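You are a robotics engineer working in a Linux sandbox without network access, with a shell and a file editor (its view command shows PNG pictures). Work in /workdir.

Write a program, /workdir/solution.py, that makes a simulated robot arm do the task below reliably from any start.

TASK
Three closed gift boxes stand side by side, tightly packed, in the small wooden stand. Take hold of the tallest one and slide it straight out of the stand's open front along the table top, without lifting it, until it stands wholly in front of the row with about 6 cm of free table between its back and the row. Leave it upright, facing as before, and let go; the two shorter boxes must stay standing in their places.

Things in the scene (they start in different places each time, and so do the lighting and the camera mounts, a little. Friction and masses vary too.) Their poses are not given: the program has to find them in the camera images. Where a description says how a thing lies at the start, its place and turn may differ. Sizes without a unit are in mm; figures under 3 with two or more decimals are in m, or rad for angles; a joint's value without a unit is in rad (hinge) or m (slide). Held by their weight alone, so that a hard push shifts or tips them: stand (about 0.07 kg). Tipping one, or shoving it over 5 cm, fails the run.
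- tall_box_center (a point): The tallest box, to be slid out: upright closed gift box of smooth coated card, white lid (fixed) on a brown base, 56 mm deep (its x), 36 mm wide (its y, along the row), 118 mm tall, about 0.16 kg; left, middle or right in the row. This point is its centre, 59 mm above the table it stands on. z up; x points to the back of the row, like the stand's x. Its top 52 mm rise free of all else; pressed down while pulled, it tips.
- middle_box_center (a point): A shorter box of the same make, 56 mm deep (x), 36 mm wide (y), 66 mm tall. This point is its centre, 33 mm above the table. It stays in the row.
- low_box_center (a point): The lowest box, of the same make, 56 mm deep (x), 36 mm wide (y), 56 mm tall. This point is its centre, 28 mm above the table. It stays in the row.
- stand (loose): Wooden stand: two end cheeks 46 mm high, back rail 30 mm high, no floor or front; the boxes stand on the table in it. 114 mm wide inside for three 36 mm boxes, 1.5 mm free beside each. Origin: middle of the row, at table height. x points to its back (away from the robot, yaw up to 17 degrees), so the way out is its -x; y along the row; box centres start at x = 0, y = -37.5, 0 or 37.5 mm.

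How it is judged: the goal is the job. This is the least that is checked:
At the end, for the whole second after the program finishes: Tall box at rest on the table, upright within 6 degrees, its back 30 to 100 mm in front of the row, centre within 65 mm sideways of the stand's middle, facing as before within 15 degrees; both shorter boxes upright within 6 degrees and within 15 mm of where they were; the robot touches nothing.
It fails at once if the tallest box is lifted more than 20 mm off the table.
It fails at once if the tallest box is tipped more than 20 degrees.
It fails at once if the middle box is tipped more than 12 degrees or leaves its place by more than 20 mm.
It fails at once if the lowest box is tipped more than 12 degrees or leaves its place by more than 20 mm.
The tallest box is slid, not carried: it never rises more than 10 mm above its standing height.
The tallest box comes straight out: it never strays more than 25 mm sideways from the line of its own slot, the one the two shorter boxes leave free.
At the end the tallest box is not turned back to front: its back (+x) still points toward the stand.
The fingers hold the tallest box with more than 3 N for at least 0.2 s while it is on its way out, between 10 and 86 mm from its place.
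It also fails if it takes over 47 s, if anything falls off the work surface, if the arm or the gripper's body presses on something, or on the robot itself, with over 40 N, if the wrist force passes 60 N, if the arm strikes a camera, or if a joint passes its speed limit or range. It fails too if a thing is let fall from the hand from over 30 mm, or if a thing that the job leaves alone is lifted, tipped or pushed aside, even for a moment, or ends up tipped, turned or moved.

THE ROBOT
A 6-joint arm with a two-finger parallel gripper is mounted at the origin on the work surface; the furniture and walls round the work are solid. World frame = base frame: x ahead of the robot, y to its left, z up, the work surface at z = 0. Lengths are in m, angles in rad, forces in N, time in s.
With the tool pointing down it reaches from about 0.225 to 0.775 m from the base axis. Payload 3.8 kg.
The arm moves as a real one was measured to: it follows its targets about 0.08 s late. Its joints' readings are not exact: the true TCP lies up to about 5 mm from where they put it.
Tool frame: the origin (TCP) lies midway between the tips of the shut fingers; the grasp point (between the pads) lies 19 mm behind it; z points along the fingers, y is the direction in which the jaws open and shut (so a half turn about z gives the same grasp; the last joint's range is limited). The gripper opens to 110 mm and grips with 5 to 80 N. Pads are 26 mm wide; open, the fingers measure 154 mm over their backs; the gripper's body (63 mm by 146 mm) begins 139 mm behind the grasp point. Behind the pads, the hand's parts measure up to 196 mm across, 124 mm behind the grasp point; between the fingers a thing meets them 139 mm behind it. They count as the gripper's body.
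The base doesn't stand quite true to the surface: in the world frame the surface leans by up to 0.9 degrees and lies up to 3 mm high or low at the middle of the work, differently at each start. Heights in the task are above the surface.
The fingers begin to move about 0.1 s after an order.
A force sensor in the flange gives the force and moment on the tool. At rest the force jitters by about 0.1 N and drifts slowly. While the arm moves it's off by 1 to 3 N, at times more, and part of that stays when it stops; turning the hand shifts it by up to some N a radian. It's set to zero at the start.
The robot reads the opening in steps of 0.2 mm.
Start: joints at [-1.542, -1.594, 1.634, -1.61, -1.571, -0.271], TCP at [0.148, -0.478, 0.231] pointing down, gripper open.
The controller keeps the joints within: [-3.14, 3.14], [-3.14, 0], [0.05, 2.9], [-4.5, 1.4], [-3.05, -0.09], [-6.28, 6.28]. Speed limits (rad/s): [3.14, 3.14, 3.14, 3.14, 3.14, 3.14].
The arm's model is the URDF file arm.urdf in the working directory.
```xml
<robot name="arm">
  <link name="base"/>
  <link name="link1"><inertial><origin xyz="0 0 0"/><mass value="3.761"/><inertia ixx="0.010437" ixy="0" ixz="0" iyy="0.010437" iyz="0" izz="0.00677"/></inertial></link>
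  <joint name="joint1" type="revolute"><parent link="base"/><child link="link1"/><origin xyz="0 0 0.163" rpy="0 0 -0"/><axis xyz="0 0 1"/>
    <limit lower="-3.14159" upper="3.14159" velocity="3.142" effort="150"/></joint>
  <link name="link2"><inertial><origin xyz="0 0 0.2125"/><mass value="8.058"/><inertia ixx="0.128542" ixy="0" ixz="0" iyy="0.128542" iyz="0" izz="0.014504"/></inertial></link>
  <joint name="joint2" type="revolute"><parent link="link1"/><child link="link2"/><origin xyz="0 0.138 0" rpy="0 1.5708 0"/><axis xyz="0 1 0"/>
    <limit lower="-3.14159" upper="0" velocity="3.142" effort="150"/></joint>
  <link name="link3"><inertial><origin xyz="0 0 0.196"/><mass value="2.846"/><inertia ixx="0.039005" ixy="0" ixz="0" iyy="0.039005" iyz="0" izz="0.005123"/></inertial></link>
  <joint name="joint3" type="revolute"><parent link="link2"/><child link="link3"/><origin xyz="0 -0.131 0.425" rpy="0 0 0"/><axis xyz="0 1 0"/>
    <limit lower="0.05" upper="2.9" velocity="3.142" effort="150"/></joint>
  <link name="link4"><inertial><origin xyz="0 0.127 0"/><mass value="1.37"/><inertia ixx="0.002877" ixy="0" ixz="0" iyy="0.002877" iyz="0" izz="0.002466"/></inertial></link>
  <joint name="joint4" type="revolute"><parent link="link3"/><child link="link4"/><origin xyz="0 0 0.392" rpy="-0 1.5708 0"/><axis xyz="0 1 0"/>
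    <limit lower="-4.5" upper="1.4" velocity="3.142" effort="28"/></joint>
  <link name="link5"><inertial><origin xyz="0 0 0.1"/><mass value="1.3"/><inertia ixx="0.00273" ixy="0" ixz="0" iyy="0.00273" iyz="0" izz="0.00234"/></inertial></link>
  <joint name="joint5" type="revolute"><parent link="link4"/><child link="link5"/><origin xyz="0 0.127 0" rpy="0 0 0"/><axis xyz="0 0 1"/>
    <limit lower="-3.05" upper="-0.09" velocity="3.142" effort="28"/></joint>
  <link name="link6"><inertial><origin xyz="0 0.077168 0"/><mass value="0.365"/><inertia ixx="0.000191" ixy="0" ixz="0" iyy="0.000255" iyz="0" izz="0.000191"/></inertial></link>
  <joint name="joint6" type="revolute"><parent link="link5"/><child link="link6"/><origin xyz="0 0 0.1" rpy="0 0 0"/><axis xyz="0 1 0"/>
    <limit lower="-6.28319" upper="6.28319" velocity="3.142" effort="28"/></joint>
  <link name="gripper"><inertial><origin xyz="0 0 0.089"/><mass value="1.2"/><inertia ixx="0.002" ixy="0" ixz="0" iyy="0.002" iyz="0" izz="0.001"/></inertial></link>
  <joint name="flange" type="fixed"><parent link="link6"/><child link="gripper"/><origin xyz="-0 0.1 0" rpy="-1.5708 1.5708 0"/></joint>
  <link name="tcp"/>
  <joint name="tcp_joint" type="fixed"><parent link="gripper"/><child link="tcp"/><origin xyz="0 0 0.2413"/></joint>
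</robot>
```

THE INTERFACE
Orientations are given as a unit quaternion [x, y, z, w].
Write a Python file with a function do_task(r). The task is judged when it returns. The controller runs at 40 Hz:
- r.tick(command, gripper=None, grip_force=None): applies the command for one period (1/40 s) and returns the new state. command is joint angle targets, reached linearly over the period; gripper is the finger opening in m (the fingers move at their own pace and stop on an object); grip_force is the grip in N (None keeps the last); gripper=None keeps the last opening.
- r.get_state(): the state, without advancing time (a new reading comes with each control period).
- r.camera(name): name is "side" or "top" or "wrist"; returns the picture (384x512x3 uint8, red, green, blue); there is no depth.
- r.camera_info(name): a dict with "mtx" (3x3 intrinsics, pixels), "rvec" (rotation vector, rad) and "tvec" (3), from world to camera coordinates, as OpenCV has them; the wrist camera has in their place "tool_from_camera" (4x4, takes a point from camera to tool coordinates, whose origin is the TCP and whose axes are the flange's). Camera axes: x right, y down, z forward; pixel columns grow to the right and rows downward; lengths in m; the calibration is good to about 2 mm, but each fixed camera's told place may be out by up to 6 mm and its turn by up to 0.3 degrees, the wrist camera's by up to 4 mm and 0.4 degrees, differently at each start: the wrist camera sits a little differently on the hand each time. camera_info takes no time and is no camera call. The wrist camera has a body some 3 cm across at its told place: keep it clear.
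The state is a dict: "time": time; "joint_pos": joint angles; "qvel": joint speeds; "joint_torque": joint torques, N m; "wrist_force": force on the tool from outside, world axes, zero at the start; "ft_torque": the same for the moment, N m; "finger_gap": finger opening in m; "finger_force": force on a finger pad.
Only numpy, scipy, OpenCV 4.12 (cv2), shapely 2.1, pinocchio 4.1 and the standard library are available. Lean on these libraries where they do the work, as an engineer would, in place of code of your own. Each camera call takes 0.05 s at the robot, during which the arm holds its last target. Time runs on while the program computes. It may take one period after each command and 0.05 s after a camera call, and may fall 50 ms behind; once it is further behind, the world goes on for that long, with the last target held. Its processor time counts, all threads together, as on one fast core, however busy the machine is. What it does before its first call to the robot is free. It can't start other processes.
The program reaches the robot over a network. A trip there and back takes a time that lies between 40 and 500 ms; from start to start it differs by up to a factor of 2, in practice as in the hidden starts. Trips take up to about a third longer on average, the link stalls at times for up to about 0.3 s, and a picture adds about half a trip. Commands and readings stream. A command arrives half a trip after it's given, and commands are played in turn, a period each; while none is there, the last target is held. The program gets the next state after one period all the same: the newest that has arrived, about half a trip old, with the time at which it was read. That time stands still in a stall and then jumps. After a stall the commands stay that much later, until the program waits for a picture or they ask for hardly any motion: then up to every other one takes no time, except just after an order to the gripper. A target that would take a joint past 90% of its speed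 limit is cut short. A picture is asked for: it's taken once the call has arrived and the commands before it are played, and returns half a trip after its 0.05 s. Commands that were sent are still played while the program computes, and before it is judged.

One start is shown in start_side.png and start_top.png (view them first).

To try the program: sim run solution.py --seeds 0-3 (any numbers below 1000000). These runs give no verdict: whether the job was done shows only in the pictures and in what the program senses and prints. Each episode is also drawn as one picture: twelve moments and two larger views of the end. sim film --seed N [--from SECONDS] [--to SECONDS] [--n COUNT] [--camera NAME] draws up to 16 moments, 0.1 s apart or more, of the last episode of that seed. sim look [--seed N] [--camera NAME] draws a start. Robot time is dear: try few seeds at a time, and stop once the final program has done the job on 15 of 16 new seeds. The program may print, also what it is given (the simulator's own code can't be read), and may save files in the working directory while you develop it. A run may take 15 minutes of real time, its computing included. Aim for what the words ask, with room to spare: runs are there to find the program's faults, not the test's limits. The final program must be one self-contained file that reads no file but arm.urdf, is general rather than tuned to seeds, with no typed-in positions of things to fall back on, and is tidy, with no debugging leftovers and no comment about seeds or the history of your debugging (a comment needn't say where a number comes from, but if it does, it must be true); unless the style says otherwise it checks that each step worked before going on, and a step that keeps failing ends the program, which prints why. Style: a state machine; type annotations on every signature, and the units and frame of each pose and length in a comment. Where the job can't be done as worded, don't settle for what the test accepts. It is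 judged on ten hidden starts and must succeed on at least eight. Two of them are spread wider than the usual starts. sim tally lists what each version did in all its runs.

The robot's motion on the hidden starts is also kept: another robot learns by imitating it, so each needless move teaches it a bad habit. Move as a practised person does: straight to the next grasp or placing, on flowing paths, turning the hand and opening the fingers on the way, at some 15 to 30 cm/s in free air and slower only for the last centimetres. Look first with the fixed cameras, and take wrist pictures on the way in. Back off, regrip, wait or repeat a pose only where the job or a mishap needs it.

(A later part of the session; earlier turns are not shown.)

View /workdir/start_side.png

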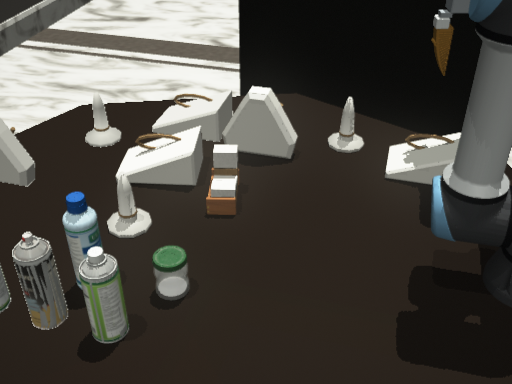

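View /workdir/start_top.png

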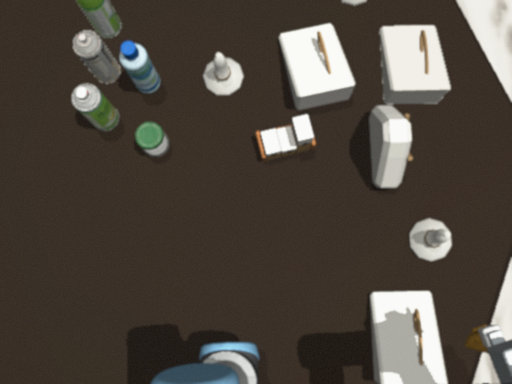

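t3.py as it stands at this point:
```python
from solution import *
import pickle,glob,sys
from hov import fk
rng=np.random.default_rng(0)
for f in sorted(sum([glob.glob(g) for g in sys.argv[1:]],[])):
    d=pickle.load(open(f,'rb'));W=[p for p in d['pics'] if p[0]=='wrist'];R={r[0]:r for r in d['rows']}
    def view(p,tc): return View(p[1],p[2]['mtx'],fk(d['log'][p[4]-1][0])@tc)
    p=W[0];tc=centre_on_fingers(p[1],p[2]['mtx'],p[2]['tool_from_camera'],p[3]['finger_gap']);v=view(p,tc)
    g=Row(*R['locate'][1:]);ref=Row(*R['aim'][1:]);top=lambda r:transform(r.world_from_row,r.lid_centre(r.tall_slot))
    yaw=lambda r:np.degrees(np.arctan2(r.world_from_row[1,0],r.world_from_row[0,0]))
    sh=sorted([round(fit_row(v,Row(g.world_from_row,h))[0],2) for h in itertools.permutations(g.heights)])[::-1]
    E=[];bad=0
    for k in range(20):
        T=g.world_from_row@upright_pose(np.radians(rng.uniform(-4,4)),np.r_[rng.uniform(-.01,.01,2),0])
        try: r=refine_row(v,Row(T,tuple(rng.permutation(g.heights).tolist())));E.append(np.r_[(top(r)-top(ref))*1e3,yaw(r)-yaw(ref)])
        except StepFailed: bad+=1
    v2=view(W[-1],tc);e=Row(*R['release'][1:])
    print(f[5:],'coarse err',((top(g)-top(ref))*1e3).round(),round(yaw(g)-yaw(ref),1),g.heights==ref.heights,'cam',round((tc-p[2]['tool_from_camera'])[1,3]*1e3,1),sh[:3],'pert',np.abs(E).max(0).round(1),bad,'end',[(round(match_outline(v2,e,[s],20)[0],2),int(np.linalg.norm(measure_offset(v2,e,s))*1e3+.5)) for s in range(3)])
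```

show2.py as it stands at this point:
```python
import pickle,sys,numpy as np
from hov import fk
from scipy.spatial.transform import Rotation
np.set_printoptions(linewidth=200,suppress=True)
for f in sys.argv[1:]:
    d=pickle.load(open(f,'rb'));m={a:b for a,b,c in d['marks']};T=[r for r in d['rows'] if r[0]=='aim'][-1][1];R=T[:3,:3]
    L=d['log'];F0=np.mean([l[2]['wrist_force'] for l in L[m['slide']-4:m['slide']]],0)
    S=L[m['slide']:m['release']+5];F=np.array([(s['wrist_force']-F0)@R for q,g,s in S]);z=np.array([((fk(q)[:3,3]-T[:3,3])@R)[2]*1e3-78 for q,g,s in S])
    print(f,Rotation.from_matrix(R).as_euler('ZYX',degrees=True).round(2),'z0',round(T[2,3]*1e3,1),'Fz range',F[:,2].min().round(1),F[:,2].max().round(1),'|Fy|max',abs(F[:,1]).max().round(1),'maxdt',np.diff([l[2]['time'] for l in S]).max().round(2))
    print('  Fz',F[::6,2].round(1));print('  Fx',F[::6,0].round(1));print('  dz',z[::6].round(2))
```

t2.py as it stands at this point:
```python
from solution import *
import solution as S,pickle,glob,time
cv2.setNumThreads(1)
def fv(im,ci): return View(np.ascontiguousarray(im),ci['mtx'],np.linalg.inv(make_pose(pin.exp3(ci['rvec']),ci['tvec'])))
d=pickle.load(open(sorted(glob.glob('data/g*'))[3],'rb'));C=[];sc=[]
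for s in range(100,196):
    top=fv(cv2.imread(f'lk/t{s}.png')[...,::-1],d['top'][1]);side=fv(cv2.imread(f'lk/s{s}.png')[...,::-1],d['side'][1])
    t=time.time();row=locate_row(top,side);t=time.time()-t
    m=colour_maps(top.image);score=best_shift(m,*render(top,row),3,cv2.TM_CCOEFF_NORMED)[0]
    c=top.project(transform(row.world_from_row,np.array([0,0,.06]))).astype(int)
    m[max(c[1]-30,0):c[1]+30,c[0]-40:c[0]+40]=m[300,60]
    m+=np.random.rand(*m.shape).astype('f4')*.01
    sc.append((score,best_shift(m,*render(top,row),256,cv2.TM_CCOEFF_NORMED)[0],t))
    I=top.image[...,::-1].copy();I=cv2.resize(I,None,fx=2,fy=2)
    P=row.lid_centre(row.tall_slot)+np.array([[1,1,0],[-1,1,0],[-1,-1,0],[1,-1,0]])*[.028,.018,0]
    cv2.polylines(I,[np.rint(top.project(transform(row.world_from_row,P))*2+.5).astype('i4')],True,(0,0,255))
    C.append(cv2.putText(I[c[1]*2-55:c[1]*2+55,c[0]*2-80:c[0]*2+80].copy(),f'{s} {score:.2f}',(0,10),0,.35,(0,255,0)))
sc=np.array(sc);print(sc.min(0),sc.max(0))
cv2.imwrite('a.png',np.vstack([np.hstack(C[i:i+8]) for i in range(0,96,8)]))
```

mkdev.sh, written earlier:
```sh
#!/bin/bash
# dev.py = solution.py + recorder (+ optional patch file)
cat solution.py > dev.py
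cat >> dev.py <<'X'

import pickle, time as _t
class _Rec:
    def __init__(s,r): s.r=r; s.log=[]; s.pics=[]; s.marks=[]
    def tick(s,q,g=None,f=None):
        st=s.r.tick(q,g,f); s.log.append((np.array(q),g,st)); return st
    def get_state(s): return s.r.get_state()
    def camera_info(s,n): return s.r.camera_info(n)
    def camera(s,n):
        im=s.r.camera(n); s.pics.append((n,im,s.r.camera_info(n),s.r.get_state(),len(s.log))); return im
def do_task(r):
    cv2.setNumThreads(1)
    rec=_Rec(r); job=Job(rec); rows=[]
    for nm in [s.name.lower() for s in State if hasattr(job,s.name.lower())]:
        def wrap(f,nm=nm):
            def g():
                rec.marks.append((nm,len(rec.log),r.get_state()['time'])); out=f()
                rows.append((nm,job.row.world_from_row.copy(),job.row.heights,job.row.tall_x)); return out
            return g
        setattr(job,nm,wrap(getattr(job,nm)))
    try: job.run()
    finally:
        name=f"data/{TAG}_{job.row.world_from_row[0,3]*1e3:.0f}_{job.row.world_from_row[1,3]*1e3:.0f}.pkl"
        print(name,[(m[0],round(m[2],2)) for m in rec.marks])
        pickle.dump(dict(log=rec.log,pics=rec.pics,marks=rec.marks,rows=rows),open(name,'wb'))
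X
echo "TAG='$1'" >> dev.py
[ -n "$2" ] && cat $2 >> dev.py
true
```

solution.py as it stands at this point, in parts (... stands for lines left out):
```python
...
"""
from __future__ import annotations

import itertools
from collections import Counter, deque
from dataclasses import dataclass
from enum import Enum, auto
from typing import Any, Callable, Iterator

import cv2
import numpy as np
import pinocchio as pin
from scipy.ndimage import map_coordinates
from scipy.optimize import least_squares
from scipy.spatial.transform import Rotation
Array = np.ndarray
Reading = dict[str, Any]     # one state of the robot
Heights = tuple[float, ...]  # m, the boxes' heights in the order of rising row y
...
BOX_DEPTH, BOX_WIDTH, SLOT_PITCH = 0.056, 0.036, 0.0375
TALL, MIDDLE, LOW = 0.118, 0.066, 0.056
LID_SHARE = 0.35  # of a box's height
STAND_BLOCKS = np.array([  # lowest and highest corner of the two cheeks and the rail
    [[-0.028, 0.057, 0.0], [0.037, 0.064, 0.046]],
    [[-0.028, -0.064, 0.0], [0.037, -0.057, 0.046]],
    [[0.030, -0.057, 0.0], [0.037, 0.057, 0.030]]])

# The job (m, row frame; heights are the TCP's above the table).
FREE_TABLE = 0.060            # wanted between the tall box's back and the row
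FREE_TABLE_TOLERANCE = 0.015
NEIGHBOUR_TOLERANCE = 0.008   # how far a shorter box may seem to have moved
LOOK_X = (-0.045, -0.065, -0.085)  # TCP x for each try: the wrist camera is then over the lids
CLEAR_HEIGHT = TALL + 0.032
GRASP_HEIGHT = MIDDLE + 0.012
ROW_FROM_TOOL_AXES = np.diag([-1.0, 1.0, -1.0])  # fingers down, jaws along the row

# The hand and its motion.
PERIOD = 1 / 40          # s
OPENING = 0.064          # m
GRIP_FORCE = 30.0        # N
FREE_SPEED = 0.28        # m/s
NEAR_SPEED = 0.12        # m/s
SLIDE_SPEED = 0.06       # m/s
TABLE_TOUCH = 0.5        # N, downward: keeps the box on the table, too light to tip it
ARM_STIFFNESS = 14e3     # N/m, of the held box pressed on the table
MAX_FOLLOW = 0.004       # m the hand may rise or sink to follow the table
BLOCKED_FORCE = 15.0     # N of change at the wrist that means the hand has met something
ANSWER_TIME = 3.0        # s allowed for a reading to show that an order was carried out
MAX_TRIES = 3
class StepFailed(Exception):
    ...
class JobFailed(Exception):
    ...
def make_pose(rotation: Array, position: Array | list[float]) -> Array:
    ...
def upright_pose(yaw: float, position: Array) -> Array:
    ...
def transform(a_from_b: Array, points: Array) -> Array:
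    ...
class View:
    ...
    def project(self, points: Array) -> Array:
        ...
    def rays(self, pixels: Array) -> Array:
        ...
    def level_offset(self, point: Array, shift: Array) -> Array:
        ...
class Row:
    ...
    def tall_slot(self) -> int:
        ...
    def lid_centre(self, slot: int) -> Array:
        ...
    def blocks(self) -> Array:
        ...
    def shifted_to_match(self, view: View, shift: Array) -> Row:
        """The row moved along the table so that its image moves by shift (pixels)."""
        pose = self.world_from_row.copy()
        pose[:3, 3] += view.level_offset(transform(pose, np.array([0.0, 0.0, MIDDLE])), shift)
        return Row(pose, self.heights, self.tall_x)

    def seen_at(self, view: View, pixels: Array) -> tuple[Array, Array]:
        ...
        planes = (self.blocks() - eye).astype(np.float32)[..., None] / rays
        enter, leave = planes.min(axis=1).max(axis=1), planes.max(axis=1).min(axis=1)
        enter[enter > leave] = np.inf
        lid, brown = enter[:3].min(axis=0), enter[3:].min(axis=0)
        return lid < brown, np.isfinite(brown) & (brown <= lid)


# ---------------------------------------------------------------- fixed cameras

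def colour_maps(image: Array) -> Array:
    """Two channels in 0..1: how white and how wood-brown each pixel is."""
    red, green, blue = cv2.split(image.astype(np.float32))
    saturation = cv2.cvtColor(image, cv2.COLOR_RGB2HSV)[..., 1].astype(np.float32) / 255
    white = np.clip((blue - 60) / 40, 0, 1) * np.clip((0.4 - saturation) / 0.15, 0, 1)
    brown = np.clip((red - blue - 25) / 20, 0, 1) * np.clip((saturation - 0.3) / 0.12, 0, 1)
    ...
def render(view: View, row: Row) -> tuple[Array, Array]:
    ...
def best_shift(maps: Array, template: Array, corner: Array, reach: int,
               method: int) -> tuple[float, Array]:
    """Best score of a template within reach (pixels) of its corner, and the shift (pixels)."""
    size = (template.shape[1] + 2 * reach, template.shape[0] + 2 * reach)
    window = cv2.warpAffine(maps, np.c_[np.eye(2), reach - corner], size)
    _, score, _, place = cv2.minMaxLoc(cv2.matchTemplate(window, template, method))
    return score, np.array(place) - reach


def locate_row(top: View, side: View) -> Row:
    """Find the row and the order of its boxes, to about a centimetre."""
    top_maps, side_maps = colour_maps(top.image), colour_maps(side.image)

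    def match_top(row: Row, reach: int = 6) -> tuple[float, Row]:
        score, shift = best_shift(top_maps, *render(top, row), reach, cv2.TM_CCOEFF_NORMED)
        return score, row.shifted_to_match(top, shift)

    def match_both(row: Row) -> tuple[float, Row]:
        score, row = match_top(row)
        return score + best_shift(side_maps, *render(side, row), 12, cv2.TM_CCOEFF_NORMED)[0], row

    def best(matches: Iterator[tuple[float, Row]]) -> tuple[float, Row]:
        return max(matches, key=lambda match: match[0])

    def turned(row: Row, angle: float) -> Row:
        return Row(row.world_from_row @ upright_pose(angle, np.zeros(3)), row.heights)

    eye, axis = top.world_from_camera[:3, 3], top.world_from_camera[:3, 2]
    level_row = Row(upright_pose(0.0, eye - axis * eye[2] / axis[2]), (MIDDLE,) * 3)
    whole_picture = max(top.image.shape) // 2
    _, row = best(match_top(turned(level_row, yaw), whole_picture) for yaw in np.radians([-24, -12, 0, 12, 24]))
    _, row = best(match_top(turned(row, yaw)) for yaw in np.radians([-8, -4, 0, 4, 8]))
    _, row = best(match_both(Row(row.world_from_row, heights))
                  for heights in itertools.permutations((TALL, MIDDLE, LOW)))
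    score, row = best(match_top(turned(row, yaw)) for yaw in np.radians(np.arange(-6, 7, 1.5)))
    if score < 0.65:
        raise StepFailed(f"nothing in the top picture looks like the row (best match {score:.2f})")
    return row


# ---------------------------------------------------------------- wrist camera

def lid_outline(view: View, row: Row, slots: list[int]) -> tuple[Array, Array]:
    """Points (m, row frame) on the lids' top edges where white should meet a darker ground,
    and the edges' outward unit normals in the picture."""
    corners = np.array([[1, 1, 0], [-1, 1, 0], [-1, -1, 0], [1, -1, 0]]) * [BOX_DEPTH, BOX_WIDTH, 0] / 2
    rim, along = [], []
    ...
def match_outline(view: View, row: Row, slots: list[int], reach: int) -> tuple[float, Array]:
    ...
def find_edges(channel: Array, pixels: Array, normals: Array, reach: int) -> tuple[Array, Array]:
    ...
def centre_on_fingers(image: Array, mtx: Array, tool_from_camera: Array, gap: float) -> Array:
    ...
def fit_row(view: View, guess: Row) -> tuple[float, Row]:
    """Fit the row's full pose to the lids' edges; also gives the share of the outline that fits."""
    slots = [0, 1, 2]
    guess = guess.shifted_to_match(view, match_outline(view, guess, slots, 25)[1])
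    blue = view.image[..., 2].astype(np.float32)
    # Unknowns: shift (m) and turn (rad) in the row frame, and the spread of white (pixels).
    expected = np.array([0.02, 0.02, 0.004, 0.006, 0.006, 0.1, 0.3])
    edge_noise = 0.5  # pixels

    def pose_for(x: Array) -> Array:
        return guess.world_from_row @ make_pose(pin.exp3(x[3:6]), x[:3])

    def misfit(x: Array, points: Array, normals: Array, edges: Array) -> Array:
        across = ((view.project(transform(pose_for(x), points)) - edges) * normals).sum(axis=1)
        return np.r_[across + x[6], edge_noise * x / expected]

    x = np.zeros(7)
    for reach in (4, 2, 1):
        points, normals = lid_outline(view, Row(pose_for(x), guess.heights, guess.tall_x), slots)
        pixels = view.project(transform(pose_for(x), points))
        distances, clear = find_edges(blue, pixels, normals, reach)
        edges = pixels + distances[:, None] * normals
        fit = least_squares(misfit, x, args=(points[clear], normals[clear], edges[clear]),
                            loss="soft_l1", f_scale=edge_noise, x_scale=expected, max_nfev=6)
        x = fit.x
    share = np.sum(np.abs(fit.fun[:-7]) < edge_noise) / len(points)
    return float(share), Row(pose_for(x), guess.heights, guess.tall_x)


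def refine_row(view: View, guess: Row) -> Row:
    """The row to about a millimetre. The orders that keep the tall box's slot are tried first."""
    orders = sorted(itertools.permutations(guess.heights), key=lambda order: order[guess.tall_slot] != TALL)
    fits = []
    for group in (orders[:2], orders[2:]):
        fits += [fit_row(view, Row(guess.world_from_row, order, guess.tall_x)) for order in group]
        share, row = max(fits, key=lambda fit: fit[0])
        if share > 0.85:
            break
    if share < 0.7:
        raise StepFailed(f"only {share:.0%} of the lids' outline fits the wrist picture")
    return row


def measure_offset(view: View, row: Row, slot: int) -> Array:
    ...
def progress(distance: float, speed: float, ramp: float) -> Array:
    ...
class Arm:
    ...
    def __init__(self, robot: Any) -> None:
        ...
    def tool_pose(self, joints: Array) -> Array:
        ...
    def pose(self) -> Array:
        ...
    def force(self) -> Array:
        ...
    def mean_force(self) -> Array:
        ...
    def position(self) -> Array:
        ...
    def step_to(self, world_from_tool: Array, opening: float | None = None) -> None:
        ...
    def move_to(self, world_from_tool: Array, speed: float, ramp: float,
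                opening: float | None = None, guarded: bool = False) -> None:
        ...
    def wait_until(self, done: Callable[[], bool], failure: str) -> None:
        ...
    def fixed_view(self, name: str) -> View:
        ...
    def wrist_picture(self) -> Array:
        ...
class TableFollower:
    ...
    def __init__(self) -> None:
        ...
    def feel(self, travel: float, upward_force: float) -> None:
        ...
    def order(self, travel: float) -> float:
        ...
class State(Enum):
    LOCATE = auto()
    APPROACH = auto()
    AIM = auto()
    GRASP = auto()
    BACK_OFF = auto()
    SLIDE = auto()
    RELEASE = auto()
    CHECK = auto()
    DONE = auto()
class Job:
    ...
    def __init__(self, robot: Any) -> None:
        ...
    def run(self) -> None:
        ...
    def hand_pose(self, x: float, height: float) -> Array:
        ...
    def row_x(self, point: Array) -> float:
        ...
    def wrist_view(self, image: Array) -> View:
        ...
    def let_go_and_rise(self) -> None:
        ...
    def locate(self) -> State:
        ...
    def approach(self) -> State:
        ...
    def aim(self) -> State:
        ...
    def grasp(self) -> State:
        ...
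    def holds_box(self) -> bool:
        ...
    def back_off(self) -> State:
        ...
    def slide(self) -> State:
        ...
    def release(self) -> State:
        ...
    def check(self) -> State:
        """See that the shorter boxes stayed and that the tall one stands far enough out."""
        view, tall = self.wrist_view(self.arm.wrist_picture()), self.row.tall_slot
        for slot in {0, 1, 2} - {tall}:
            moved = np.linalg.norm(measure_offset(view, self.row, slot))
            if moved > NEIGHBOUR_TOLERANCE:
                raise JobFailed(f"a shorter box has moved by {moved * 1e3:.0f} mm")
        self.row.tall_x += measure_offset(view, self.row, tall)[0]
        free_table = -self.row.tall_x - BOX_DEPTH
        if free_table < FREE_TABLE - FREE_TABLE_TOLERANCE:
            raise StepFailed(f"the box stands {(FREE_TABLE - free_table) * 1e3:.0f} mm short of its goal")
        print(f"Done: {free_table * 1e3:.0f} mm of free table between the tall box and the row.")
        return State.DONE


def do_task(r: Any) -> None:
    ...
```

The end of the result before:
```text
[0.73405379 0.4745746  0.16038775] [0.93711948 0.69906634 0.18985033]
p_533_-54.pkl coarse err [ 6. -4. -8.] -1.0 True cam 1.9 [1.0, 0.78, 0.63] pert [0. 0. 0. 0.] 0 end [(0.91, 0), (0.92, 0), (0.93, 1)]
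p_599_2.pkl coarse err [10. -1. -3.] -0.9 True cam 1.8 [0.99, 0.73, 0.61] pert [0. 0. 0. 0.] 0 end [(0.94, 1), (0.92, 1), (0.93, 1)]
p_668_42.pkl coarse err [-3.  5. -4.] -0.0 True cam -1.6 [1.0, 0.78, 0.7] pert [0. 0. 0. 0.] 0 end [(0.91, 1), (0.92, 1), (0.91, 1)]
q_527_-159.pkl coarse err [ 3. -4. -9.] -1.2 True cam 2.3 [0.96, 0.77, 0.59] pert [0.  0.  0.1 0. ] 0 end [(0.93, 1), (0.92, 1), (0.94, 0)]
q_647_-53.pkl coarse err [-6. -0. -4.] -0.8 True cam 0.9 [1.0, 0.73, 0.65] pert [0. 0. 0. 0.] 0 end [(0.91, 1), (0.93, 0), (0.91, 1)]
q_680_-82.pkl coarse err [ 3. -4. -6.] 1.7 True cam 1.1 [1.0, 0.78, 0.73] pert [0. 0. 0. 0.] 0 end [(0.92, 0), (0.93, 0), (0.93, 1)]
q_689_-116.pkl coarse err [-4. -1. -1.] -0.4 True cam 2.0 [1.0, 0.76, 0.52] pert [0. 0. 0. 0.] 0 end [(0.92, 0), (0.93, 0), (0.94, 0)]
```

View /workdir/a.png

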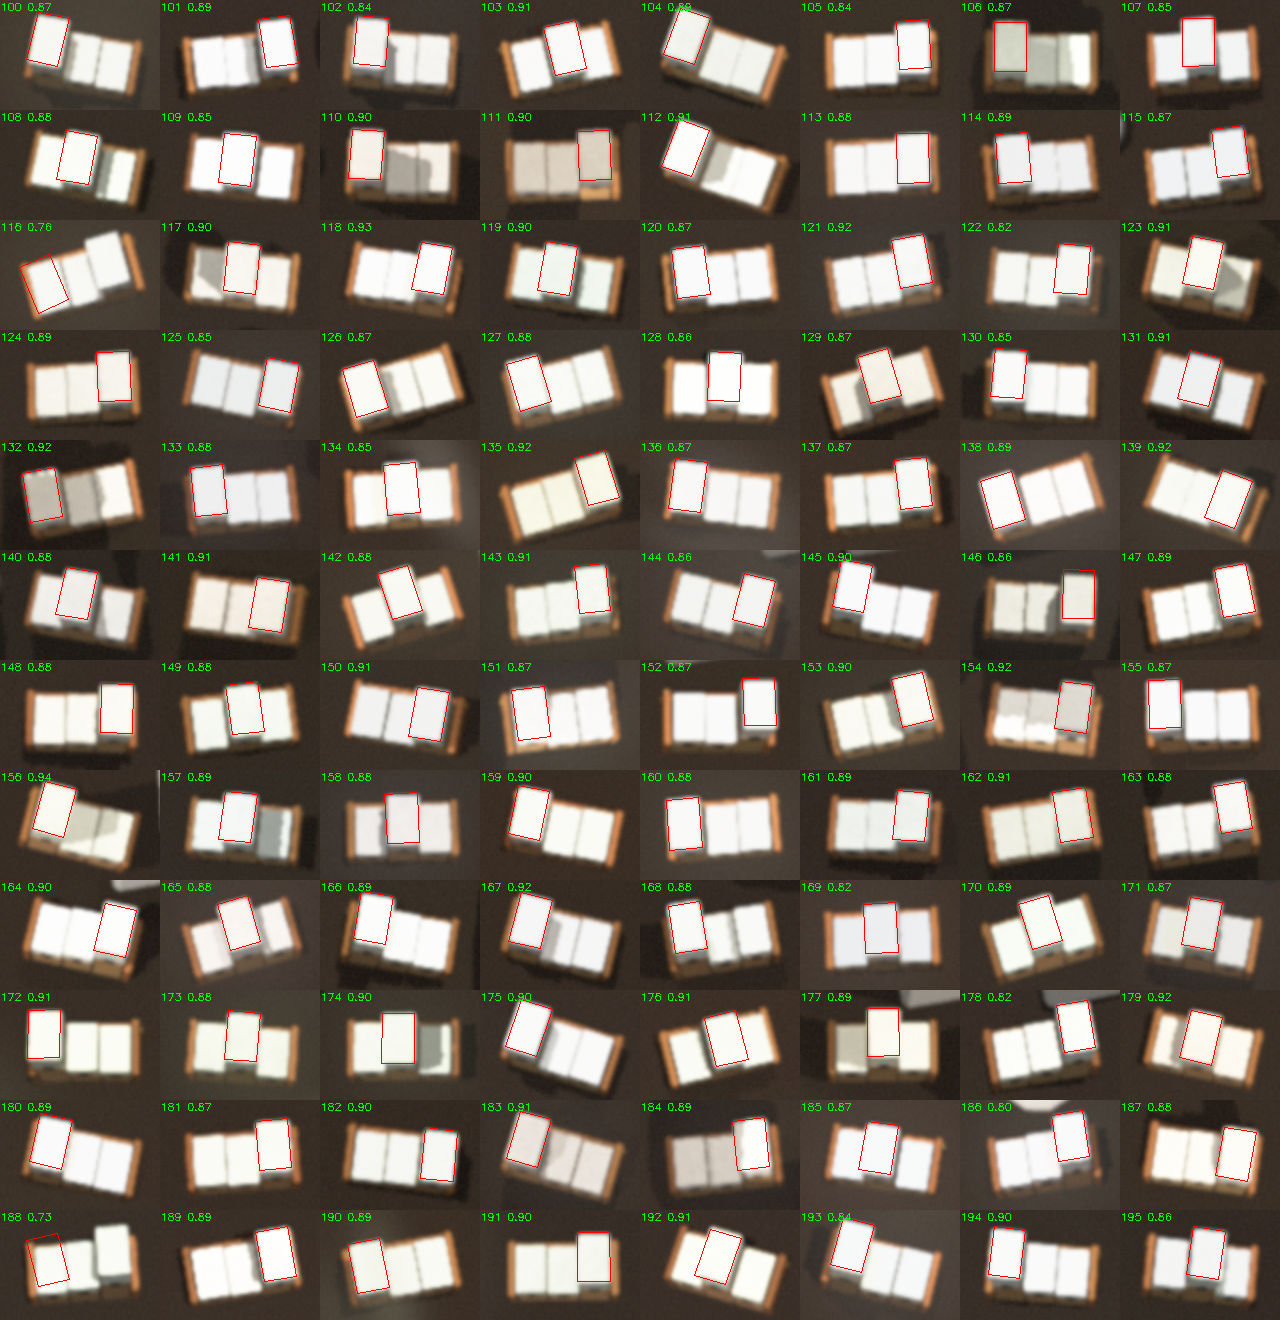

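```bash
cd /workdir; cat > t4.py <<'E'
from solution import *
import pickle,glob
def fv(im,ci): return View(np.ascontiguousarray(im),ci['mtx'],np.linalg.inv(make_pose(pin.exp3(ci['rvec']),ci['tvec'])))
d=pickle.load(open(sorted(glob.glob('data/g*'))[3],'rb'));o=[]
for s in range(100,196):
    top=fv(cv2.imread(f'lk/t{s}.png')[...,::-1],d['top'][1]);m=colour_maps(top.image)
    eye, axis = top.world_from_camera[:3, 3], top.world_from_camera[:3, 2]
    T=[render(top,Row(upright_pose(y, eye - axis * eye[2] / axis[2]), (MIDDLE,) * 3)) for y in np.radians([-24,-12,0,12,24])]
    f=lambda:max([best_shift(m,*t,256,cv2.TM_CCOEFF_NORMED) for t in T],key=lambda a:a[0])
    a,sh=f();c=(sh+top.mtx[:2,2]).astype(int);m[c[1]-30:c[1]+25,c[0]-36:c[0]+36]=0;b,sh=f();o.append((a,b,a-b,*(sh+top.mtx[:2,2])))
o=np.array(o);print(o[np.argsort(o[:,2])[:6]].round(2),o.min(0).round(2),o.max(0).round(2))
E
python t4.py
./mkdev.sh r; sim run dev.py --seeds 116; sim run dev.py --seeds 188
cat > fault.py <<'E'
_a,_g,_h=Job.aim,Job.grasp,Job.holds_box
def _aim(self):
    if not self.failures[State.AIM]: raise StepFailed("injected")
    return _a(self)
def _hold(self):
    if not self.failures[State.GRASP]: return False
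    if not self.failures[State.SLIDE] and self.row.tall_x<-.04: return False
    return _h(self)
Job.aim=_aim;Job.holds_box=_hold
E
./mkdev.sh f fault.py; sim run dev.py --seeds 7; python t3.py 'data/r_*'; python show2.py data/r_*
```

```text
[[7.1000e-01 6.6000e-01 5.0000e-02 3.5678e+02 1.5160e+01]
 [7.7000e-01 6.9000e-01 8.0000e-02 2.0678e+02 3.7416e+02]
 [7.6000e-01 6.9000e-01 8.0000e-02 2.1178e+02 3.7116e+02]
 [7.4000e-01 6.6000e-01 8.0000e-02 2.2078e+02 3.7216e+02]
 [7.8000e-01 6.9000e-01 9.0000e-02 2.1778e+02 3.7416e+02]
 [7.2000e-01 6.3000e-01 9.0000e-02 4.1678e+02 2.5416e+02]] [7.1000e-01 6.2000e-01 5.0000e-02 2.0578e+02 1.4160e+01] [8.6000e-01 7.0000e-01 2.3000e-01 4.3178e+02 3.7916e+02]
seed 116: ran (9.39 s, 0.17 s of it while the program computed)
  peaks (forces smoothed over 0.04 s; joint_speed as a share of its limit): {'wrist_N': 4.59, 'joint_speed': 0.24}
  printed:
    Done: 60 mm of free table between the tall box and the row.
    data/r_524_98.pkl [('locate', 0.0), ('approach', 0.4), ('aim', 3.17), ('grasp', 3.31), ('slide', 4.68), ('release', 7.03), ('check', 7.93)]
seed 116 drawn, picture: /workdir/pics/film_16_116.png
1 run
seed 188: ran (9.36 s, 0.17 s of it while the program computed)
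  peaks (forces smoothed over 0.04 s; joint_speed as a share of its limit): {'wrist_N': 2.38, 'joint_speed': 0.2}
  printed:
    Done: 60 mm of free table between the tall box and the row.
    data/r_660_-28.pkl [('locate', 0.0), ('approach', 0.42), ('aim', 3.17), ('grasp', 3.3), ('slide', 4.65), ('release', 7.0), ('check', 7.9)]
seed 188 drawn, picture: /workdir/pics/film_17_188.png
1 run
seed 7: ran (18.41 s, 0.17 s of it while the program computed)
  peaks (forces smoothed over 0.04 s; joint_speed as a share of its limit): {'wrist_N': 1.85, 'joint_speed': 0.19}
  printed:
    AIM failed: injected
    GRASP failed: the fingers stopped 35 mm apart
    SLIDE failed: the box slipped from the fingers
    CHECK failed: the box stands 76 mm short of its goal
    Done: 60 mm of free table between the tall box and the row.
    data/f_649_-86.pkl [('locate', 0.0), ('approach', 0.48), ('aim', 3.08), ('approach', 3.08), ('aim', 4.08), ('grasp', 4.28), ('back_off', 5.72), ('approach', 6.67), ('aim', 7.67), ('grasp', 7.86), ('slide', 9.38), ('release', 10.26), ('check', 11.21), ('approach', 11.37), ('aim', 12.4), ('grasp', 12.72), ('slide', 14.24), ('release', 15.92), ('check', 16.87)]
seed 7 drawn, picture: /workdir/pics/film_18_7.png
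1 run
r_524_98.pkl coarse err [-4.  2. -6.] 0.5 True cam -1.2 [1.0, 0.76, 0.65] pert [0. 0. 0. 0.] 0 end [(0.94, 1), (0.93, 1), (0.93, 1)]
r_660_-28.pkl coarse err [-1. -6. -7.] 0.8 True cam 2.1 [1.0, 0.78, 0.65] pert [0. 0. 0. 0.] 0 end [(0.93, 0), (0.94, 0), (0.91, 1)]
data/r_524_98.pkl [15.47 -0.49  0.44] z0 5.9 Fz range -3.2 5.7 |Fy|max 1.9 maxdt 0.03
  Fz [ 0.1  0.1 -1.9 -2.8  2.8  5.   3.8  0.  -1.4 -2.6 -2.1 -1.7 -2.6 -2.3 -1.7 -1.8  0.9]
  Fx [-0.1  0.5 -0.   0.6  1.2  3.2  3.5  3.2  0.4 -0.7  0.4 -0.4  0.3  0.7 -0.  -1.   1.2]
  dz [-0.01 -0.03 -0.03 -0.08 -0.17 -0.2  -0.23 -0.23 -0.29 -0.31 -0.31 -0.32 -0.33 -0.37 -0.38 -0.4  -0.41]
data/r_660_-28.pkl [4.23 0.7  0.17] z0 6.8 Fz range -2.1 3.7 |Fy|max 1.8 maxdt 0.03
  Fz [-0.3  0.2 -1.5 -0.1 -1.5 -1.2 -1.8 -0.1  0.6 -1.9 -0.3  2.1 -0.6 -1.2  2.   0.2  0.6]
  Fx [ 0.   0.4  0.9  1.7  0.6 -0.1 -0.6  1.  -0.   0.6  0.4  1.8 -0.4  0.1  2.6 -0.6  0.5]
  dz [-0.02 -0.04 -0.05 -0.08 -0.16 -0.28 -0.4  -0.53 -0.62 -0.72 -0.83 -0.92 -1.02 -1.08 -1.17 -1.2  -1.2 ]
```

```bash
cd /workdir; python - <<'E'
s=open('solution.py').read()
def rep(a,b):
    global s
    assert s.count(a)==1,a
    s=s.replace(a,b)
i=s.index("def locate_row");j=s.index("# ---------------------------------------------------------------- wrist camera")
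s=s[:i]+'''def likeliest_row(top: View, top_maps: Array, side: View, side_maps: Array) -> tuple[float, Row]:
    """The best place, yaw and box order for the row, and its score (up to 1) in the top picture."""

    def match_top(row: Row, reach: int = 6) -> tuple[float, Row]:
        score, shift = best_shift(top_maps, *render(top, row), reach, cv2.TM_CCOEFF_NORMED)
        return score, row.shifted_to_match(top, shift)

    def match_both(row: Row) -> tuple[float, Row]:
        score, row = match_top(row)
        return score + best_shift(side_maps, *render(side, row), 12, cv2.TM_CCOEFF_NORMED)[0], row

    def turned(row: Row, angle: float) -> Row:
        return Row(row.world_from_row @ upright_pose(angle, np.zeros(3)), row.heights)

    eye, axis = top.world_from_camera[:3, 3], top.world_from_camera[:3, 2]
    even_row = Row(upright_pose(0.0, eye - axis * eye[2] / axis[2]), (MIDDLE,) * 3)
    whole_picture = max(top.image.shape) // 2
    _, row = best(match_top(turned(even_row, yaw), whole_picture) for yaw in np.radians([-24, -12, 0, 12, 24]))
    _, row = best(match_top(turned(row, yaw)) for yaw in np.radians([-8, -4, 0, 4, 8]))
    _, row = best(match_both(Row(row.world_from_row, heights))
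                  for heights in itertools.permutations((TALL, MIDDLE, LOW)))
    return best(match_top(turned(row, yaw)) for yaw in np.radians(np.arange(-6, 7, 1.5)))


def locate_row(top: View, side: View) -> Row:
    """The row to about a centimetre. A doubtful match is blanked out to look for a better one."""
    top_maps, side_maps = colour_maps(top.image), colour_maps(side.image)
    matches = []
    for _ in range(4):
        score, row = likeliest_row(top, top_maps, side, side_maps)
        matches.append((score, row))
        if score > 0.78:
            break
        template, corner = render(top, row)
        cv2.rectangle(top_maps, corner.tolist(), (corner + template.shape[1::-1]).tolist(), 0, cv2.FILLED)
    score, row = best(matches)
    if score < 0.7:
        raise StepFailed(f"nothing in the top picture looks like the row (best match {score:.2f})")
    return row


'''+s[j:]
rep('''# ---------------------------------------------------------------- fixed cameras
''','''def best(matches: Iterable[tuple[float, Row]]) -> tuple[float, Row]:
    """The (score, row) with the highest score."""
    return max(matches, key=lambda match: match[0])


# ---------------------------------------------------------------- fixed cameras
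''')
rep("Callable, Iterator","Callable, Iterable")
rep("share, row = max(fits, key=lambda fit: fit[0])","share, row = best(fits)")
rep("if share < 0.7:","if share < 0.75:")
rep('''FREE_TABLE = 0.060            # wanted between the tall box's back and the row
FREE_TABLE_TOLERANCE = 0.015
NEIGHBOUR_TOLERANCE = 0.008   # how far''','''FREE_TABLE = 0.060                 # wanted between the tall box's back and the row
FREE_TABLE_TOLERANCE = 0.015
NEIGHBOUR_TOLERANCE = 0.008        # how far''')
rep('''        """The row moved along''','''        """The row moved along''')
rep('''        if free_table < FREE_TABLE - FREE_TABLE_TOLERANCE:
''','''        if free_table > FREE_TABLE + FREE_TABLE_TOLERANCE:
            raise JobFailed(f"the box stands {(free_table - FREE_TABLE) * 1e3:.0f} mm past its goal")
        if free_table < FREE_TABLE - FREE_TABLE_TOLERANCE:
''')
rep("and that the tall one stands far enough out","and that the tall one stands at its goal")
open('solution.py','w').write(s)
E
python t2.py; python - <<'E'
from solution import *
import pickle,glob,solution as S
def fv(im,ci): return View(np.ascontiguousarray(im),ci['mtx'],np.linalg.inv(make_pose(pin.exp3(ci['rvec']),ci['tvec'])))
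for f in sorted(glob.glob('data/g*')):
    d=pickle.load(open(f,'rb'));top,side=fv(*d['top']),fv(*d['side']);row=locate_row(top,side)
    t,c=render(top,row);top.image[c[1]:c[1]+t.shape[0],c[0]:c[0]+t.shape[1]]=top.image[300,60]
    try: print(locate_row(top,side))
    except StepFailed as e: print('row erased ->',e)
E
```

```bash
cd /workdir; ./mkdev.sh z; sim run dev.py --seeds 1000-1007 | grep -v drawn; python t3.py 'data/z_*'; python show2.py data/z_* | grep -v '  Fx'
```

```text
[0.73405379 0.47475415 0.15917301] [0.93711948 0.69897634 0.69325209]
row erased -> nothing in the top picture looks like the row (best match 0.63)
row erased -> nothing in the top picture looks like the row (best match 0.62)
row erased -> nothing in the top picture looks like the row (best match 0.63)
row erased -> nothing in the top picture looks like the row (best match 0.63)
```

```text
seed 1000: ran (9.37 s, 0.19 s of it while the program computed)
  peaks (forces smoothed over 0.04 s; joint_speed as a share of its limit): {'wrist_N': 2.79, 'joint_speed': 0.2}
  printed:
    Done: 61 mm of free table between the tall box and the row.
    data/z_666_-46.pkl [('locate', 0.0), ('approach', 0.42), ('aim', 3.17), ('grasp', 3.31), ('slide', 4.66), ('release', 7.01), ('check', 7.91)]
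seed 1001: ran (9.14 s, 0.2 s of it while the program computed)
  peaks (forces smoothed over 0.04 s; joint_speed as a share of its limit): {'wrist_N': 3.55, 'joint_speed': 0.19}
  printed:
    Done: 60 mm of free table between the tall box and the row.
    data/z_518_-177.pkl [('locate', 0.0), ('approach', 0.52), ('aim', 2.54), ('grasp', 2.92), ('slide', 4.32), ('release', 6.67), ('check', 7.62)]
seed 1002: ran (9.35 s, 0.19 s of it while the program computed)
  peaks (forces smoothed over 0.04 s; joint_speed as a share of its limit): {'wrist_N': 2.03, 'joint_speed': 0.19}
  printed:
    Done: 61 mm of free table between the tall box and the row.
    data/z_668_-120.pkl [('locate', 0.0), ('approach', 0.42), ('aim', 3.17), ('grasp', 3.32), ('slide', 4.64), ('release', 6.99), ('check', 7.89)]
seed 1003: ran (9.14 s, 0.18 s of it while the program computed)
  peaks (forces smoothed over 0.04 s; joint_speed as a share of its limit): {'wrist_N': 3.37, 'joint_speed': 0.19}
  printed:
    Done: 61 mm of free table between the tall box and the row.
    data/z_643_-200.pkl [('locate', 0.0), ('approach', 0.43), ('aim', 2.93), ('grasp', 3.08), ('slide', 4.42), ('release', 6.78), ('check', 7.67)]
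seed 1004: ran (9.26 s, 0.2 s of it while the program computed)
  peaks (forces smoothed over 0.04 s; joint_speed as a share of its limit): {'wrist_N': 4.45, 'joint_speed': 0.2}
  printed:
    Done: 60 mm of free table between the tall box and the row.
    data/z_579_-150.pkl [('locate', 0.0), ('approach', 0.53), ('aim', 2.86), ('grasp', 3.05), ('slide', 4.42), ('release', 6.78), ('check', 7.72)]
seed 1005: ran (9.68 s, 0.17 s of it while the program computed)
  peaks (forces smoothed over 0.04 s; joint_speed as a share of its limit): {'wrist_N': 4.02, 'joint_speed': 0.26}
  printed:
    Done: 59 mm of free table between the tall box and the row.
    data/z_475_115.pkl [('locate', 0.0), ('approach', 0.52), ('aim', 3.22), ('grasp', 3.41), ('slide', 4.83), ('release', 7.18), ('check', 8.13)]
seed 1006: ran (9.93 s, 0.18 s of it while the program computed)
  peaks (forces smoothed over 0.04 s; joint_speed as a share of its limit): {'wrist_N': 5.85, 'joint_speed': 0.2}
  printed:
    Done: 61 mm of free table between the tall box and the row.
    data/z_696_-36.pkl [('locate', 0.0), ('approach', 0.5), ('aim', 3.52), ('grasp', 3.71), ('slide', 5.11), ('release', 7.46), ('check', 8.41)]
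seed 1007: ran (9.6 s, 0.23 s of it while the program computed)
  peaks (forces smoothed over 0.04 s; joint_speed as a share of its limit): {'wrist_N': 3.67, 'joint_speed': 0.21}
  printed:
    Done: 60 mm of free table between the tall box and the row.
    data/z_642_-14.pkl [('locate', 0.0), ('approach', 0.49), ('aim', 3.32), ('grasp', 3.47), ('slide', 4.84), ('release', 7.19), ('check', 8.12)]
8 run
z_475_115.pkl coarse err [-8. -9. -9.] -2.5 True cam 1.8 [0.99, 0.64, 0.62] pert [ 3.3  1.6 28.5  0.4] 0 end [(0.92, 1), (0.92, 0), (0.91, 1)]
z_518_-177.pkl coarse err [ 2. -8. -1.] -1.2 True cam 3.6 [1.0, 0.78, 0.7] pert [0. 0. 0. 0.] 0 end [(0.94, 0), (0.94, 1), (0.94, 1)]
z_579_-150.pkl coarse err [ 1. -7. -6.] -2.0 True cam 1.7 [1.0, 0.75, 0.75] pert [0. 0. 0. 0.] 0 end [(0.92, 1), (0.93, 0), (0.93, 0)]
z_642_-14.pkl coarse err [-2. -5. -4.] 1.2 True cam -0.7 [1.0, 0.74, 0.73] pert [0. 0. 0. 0.] 0 end [(0.93, 1), (0.93, 0), (0.93, 0)]
z_643_-200.pkl coarse err [ 6.  2. -1.] -0.7 True cam 1.2 [0.97, 0.75, 0.64] pert [0.1 0.1 2.1 0. ] 0 end [(0.93, 1), (0.92, 2), (0.91, 1)]
z_666_-46.pkl coarse err [ 4.  1. -4.] -1.2 True cam 1.3 [1.0, 0.77, 0.73] pert [0. 0. 0. 0.] 0 end [(0.93, 1), (0.93, 0), (0.92, 2)]
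z_668_-120.pkl coarse err [ 5. -6. -7.] 0.1 False cam 1.2 [1.0, 0.8, 0.76] pert [0.  0.  0.1 0. ] 0 end [(0.94, 0), (0.93, 1), (0.94, 1)]
z_696_-36.pkl coarse err [-0. -0. -2.] -1.1 True cam -0.9 [0.99, 0.77, 0.65] pert [0.  0.  0.1 0. ] 0 end [(0.93, 0), (0.93, 1), (0.94, 1)]
data/z_475_115.pkl [ 5.01 -0.07  0.55] z0 8.9 Fz range -2.3 5.9 |Fy|max 1.0 maxdt 0.03
  Fz [-0.3  0.3 -1.1 -1.5 -0.6  2.6 -1.  -1.4  1.3  1.4 -1.8 -1.2  5.5  0.9 -2.   0.6 -0.3]
  dz [-0.03 -0.08 -0.07 -0.09 -0.17 -0.26 -0.29 -0.33 -0.37 -0.4  -0.44 -0.48 -0.5  -0.48 -0.47 -0.48 -0.47]
data/z_518_-177.pkl [13.2   0.46  0.18] z0 1.6 Fz range -3.1 4.7 |Fy|max 2.1 maxdt 0.03
  Fz [-1.3 -1.3  0.6 -1.1 -2.4 -1.3 -3.1 -2.6 -2.5 -1.9 -2.  -0.8  0.6  2.7  4.   1.6  1.2]
  dz [ 0.02 -0.05 -0.08 -0.13 -0.29 -0.38 -0.47 -0.57 -0.63 -0.67 -0.72 -0.78 -0.82 -0.88 -0.92 -0.91 -0.9 ]
data/z_579_-150.pkl [-3.46 -0.31  0.41] z0 6.2 Fz range -3.6 4.3 |Fy|max 1.9 maxdt 0.03
  Fz [-0.9 -0.8 -2.3 -3.4 -2.7  0.3  1.9 -0.7 -2.8 -2.5  2.4  4.1  2.6 -1.5 -3.2 -2.7  0.9]
  dz [ 0.01 -0.05 -0.07 -0.14 -0.25 -0.38 -0.48 -0.57 -0.69 -0.78 -0.84 -0.92 -0.98 -1.05 -1.11 -1.12 -1.13]
data/z_642_-14.pkl [-10.2   -0.68  -0.2 ] z0 3.7 Fz range -3.1 4.7 |Fy|max 2.8 maxdt 0.03
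  Fz [-0.9 -0.6  0.7 -2.8 -0.7  1.4 -2.1  2.8 -1.6  1.4  0.  -2.   2.3 -2.6  4.1 -2.1  1.1]
  dz [ 0.   -0.07 -0.08 -0.13 -0.21 -0.3  -0.36 -0.43 -0.46 -0.52 -0.56 -0.6  -0.65 -0.69 -0.74 -0.76 -0.77]
data/z_643_-200.pkl [ 6.21 -0.23 -0.08] z0 1.3 Fz range -2.7 4.5 |Fy|max 1.8 maxdt 0.03
  Fz [-0.2  0.2  0.4 -1.9  1.3  3.3 -1.6 -2.   3.  -1.9  4.  -1.3  1.6 -0.5 -0.6  2.2  0. ]
  dz [-0.02 -0.04 -0.04 -0.07 -0.1  -0.15 -0.2  -0.23 -0.29 -0.3  -0.32 -0.33 -0.35 -0.38 -0.39 -0.4  -0.4 ]
data/z_666_-46.pkl [-9.76 -0.94 -0.34] z0 3.9 Fz range -2.5 4.1 |Fy|max 2.2 maxdt 0.03
  Fz [ 0.   0.3  0.2 -1.1 -2.2  2.2  1.1 -1.3 -1.3  0.3  2.9  4.   1.6  0.2 -1.4  0.1  1.2]
  dz [-0.03 -0.06 -0.07 -0.11 -0.18 -0.26 -0.29 -0.34 -0.36 -0.39 -0.41 -0.41 -0.43 -0.43 -0.41 -0.43 -0.42]
data/z_668_-120.pkl [-3.57  0.2  -0.24] z0 7.3 Fz range -2.0 2.8 |Fy|max 2.0 maxdt 0.03
  Fz [ 0.4  0.4  0.6 -0.6 -0.6 -0.5 -0.1  0.1  1.6 -1.7 -0.5 -1.2 -0.2  1.2  1.9  1.2  0.3]
  dz [-0.02 -0.04 -0.05 -0.06 -0.11 -0.2  -0.29 -0.38 -0.47 -0.54 -0.65 -0.71 -0.77 -0.85 -0.9  -0.92 -0.92]
data/z_696_-36.pkl [-8.88 -0.78  0.58] z0 1.9 Fz range -4.4 5.7 |Fy|max 1.4 maxdt 0.03
  Fz [-0.4 -0.8  1.2 -2.3 -4.4  1.3  2.3 -2.6  2.6  2.2 -3.1  3.5  4.9 -1.9 -2.7  2.8  1.3]
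  dz [ 0.   -0.04 -0.06 -0.1  -0.18 -0.29 -0.33 -0.35 -0.4  -0.44 -0.44 -0.48 -0.49 -0.49 -0.45 -0.45 -0.45]
```

```bash
cd /workdir; python - <<'E'
s=open('solution.py').read()
def rep(a,b):
    global s
    assert s.count(a)==1,a
    s=s.replace(a,b)
rep("match_outline(view, guess, slots, 25)","match_outline(view, guess, slots, 35)")
rep("for reach in (4, 2, 1):","for reach in (6, 3, 2, 1):")
rep('''    share = np.sum(np.abs(fit.fun[:-7]) < edge_noise) / len(points)
    return float(share), Row(pose_for(x), guess.heights, guess.tall_x)''','''    on_table = abs(pose_for(x)[2, 3]) < TABLE_HEIGHT_TOLERANCE
    share = np.sum(np.abs(fit.fun[:-7]) < edge_noise) / len(points) if on_table else 0.0
    return float(share), Row(pose_for(x), guess.heights, guess.tall_x)''')
rep('''also gives the share of the outline that fits."""''','''also gives the share of the outline that fits,
    or zero if the pose found does not stand on the table."""''')
rep("LOOK_X = (","TABLE_HEIGHT_TOLERANCE = 0.018     # how far from world z = 0 the table may seem to be\nLOOK_X = (")
rep("if share < 0.75:","if share < 0.8:")
rep("if share > 0.85:","if share > 0.9:")
open('solution.py','w').write(s)
E
sed -i 's/range(20)/range(60)/' t3.py; python t3.py 'data/[pqrz]_*' | cut -d' ' -f1,8- | sed 's/end.*//'; awk 'length>115' solution.py; python -m pyflakes solution.py 2>&1 | head
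```

```text
p_533_-54.pkl -1.0 True cam 1.9 [1.0, 0.78, 0.63] pert [0. 0. 0. 0.] 0 
p_599_2.pkl True cam 1.8 [0.99, 0.82, 0.73] pert [0. 0. 0. 0.] 0 
p_668_42.pkl -0.0 True cam -1.6 [1.0, 0.78, 0.69] pert [0. 0. 0. 0.] 0 
q_527_-159.pkl -1.2 True cam 2.3 [0.96, 0.72, 0.57] pert [0. 0. 0. 0.] 0 
q_647_-53.pkl True cam 0.9 [1.0, 0.73, 0.0] pert [0. 0. 0. 0.] 0 
q_680_-82.pkl 1.7 True cam 1.1 [1.0, 0.78, 0.73] pert [0. 0. 0. 0.] 0 
q_689_-116.pkl True cam 2.0 [1.0, 0.78, 0.64] pert [0. 0. 0. 0.] 0 
r_524_98.pkl 0.5 True cam -1.2 [1.0, 0.76, 0.67] pert [0. 0. 0. 0.] 0 
r_660_-28.pkl True cam 2.1 [1.0, 0.78, 0.48] pert [0. 0. 0. 0.] 0 
z_475_115.pkl True cam 1.8 [0.99, 0.66, 0.6] pert [0. 0. 0. 0.] 2 
z_518_-177.pkl -1.2 True cam 3.6 [1.0, 0.78, 0.64] pert [0. 0. 0. 0.] 0 
z_579_-150.pkl -2.0 True cam 1.7 [1.0, 0.75, 0.67] pert [0. 0. 0. 0.] 0 
z_642_-14.pkl True cam -0.7 [1.0, 0.73, 0.72] pert [0. 0. 0. 0.] 0 
z_643_-200.pkl -1.] -0.7 True cam 1.2 [0.93, 0.76, 0.64] pert [0.1 0.1 2.2 0. ] 0 
z_666_-46.pkl -4.] -1.2 True cam 1.3 [1.0, 0.75, 0.65] pert [0. 0. 0. 0.] 0 
z_668_-120.pkl 0.1 False cam 1.2 [1.0, 0.8, 0.66] pert [0.  0.  0.1 0. ] 0 
z_696_-36.pkl True cam -0.9 [0.99, 0.75, 0.65] pert [0. 0. 0. 0.] 0
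```

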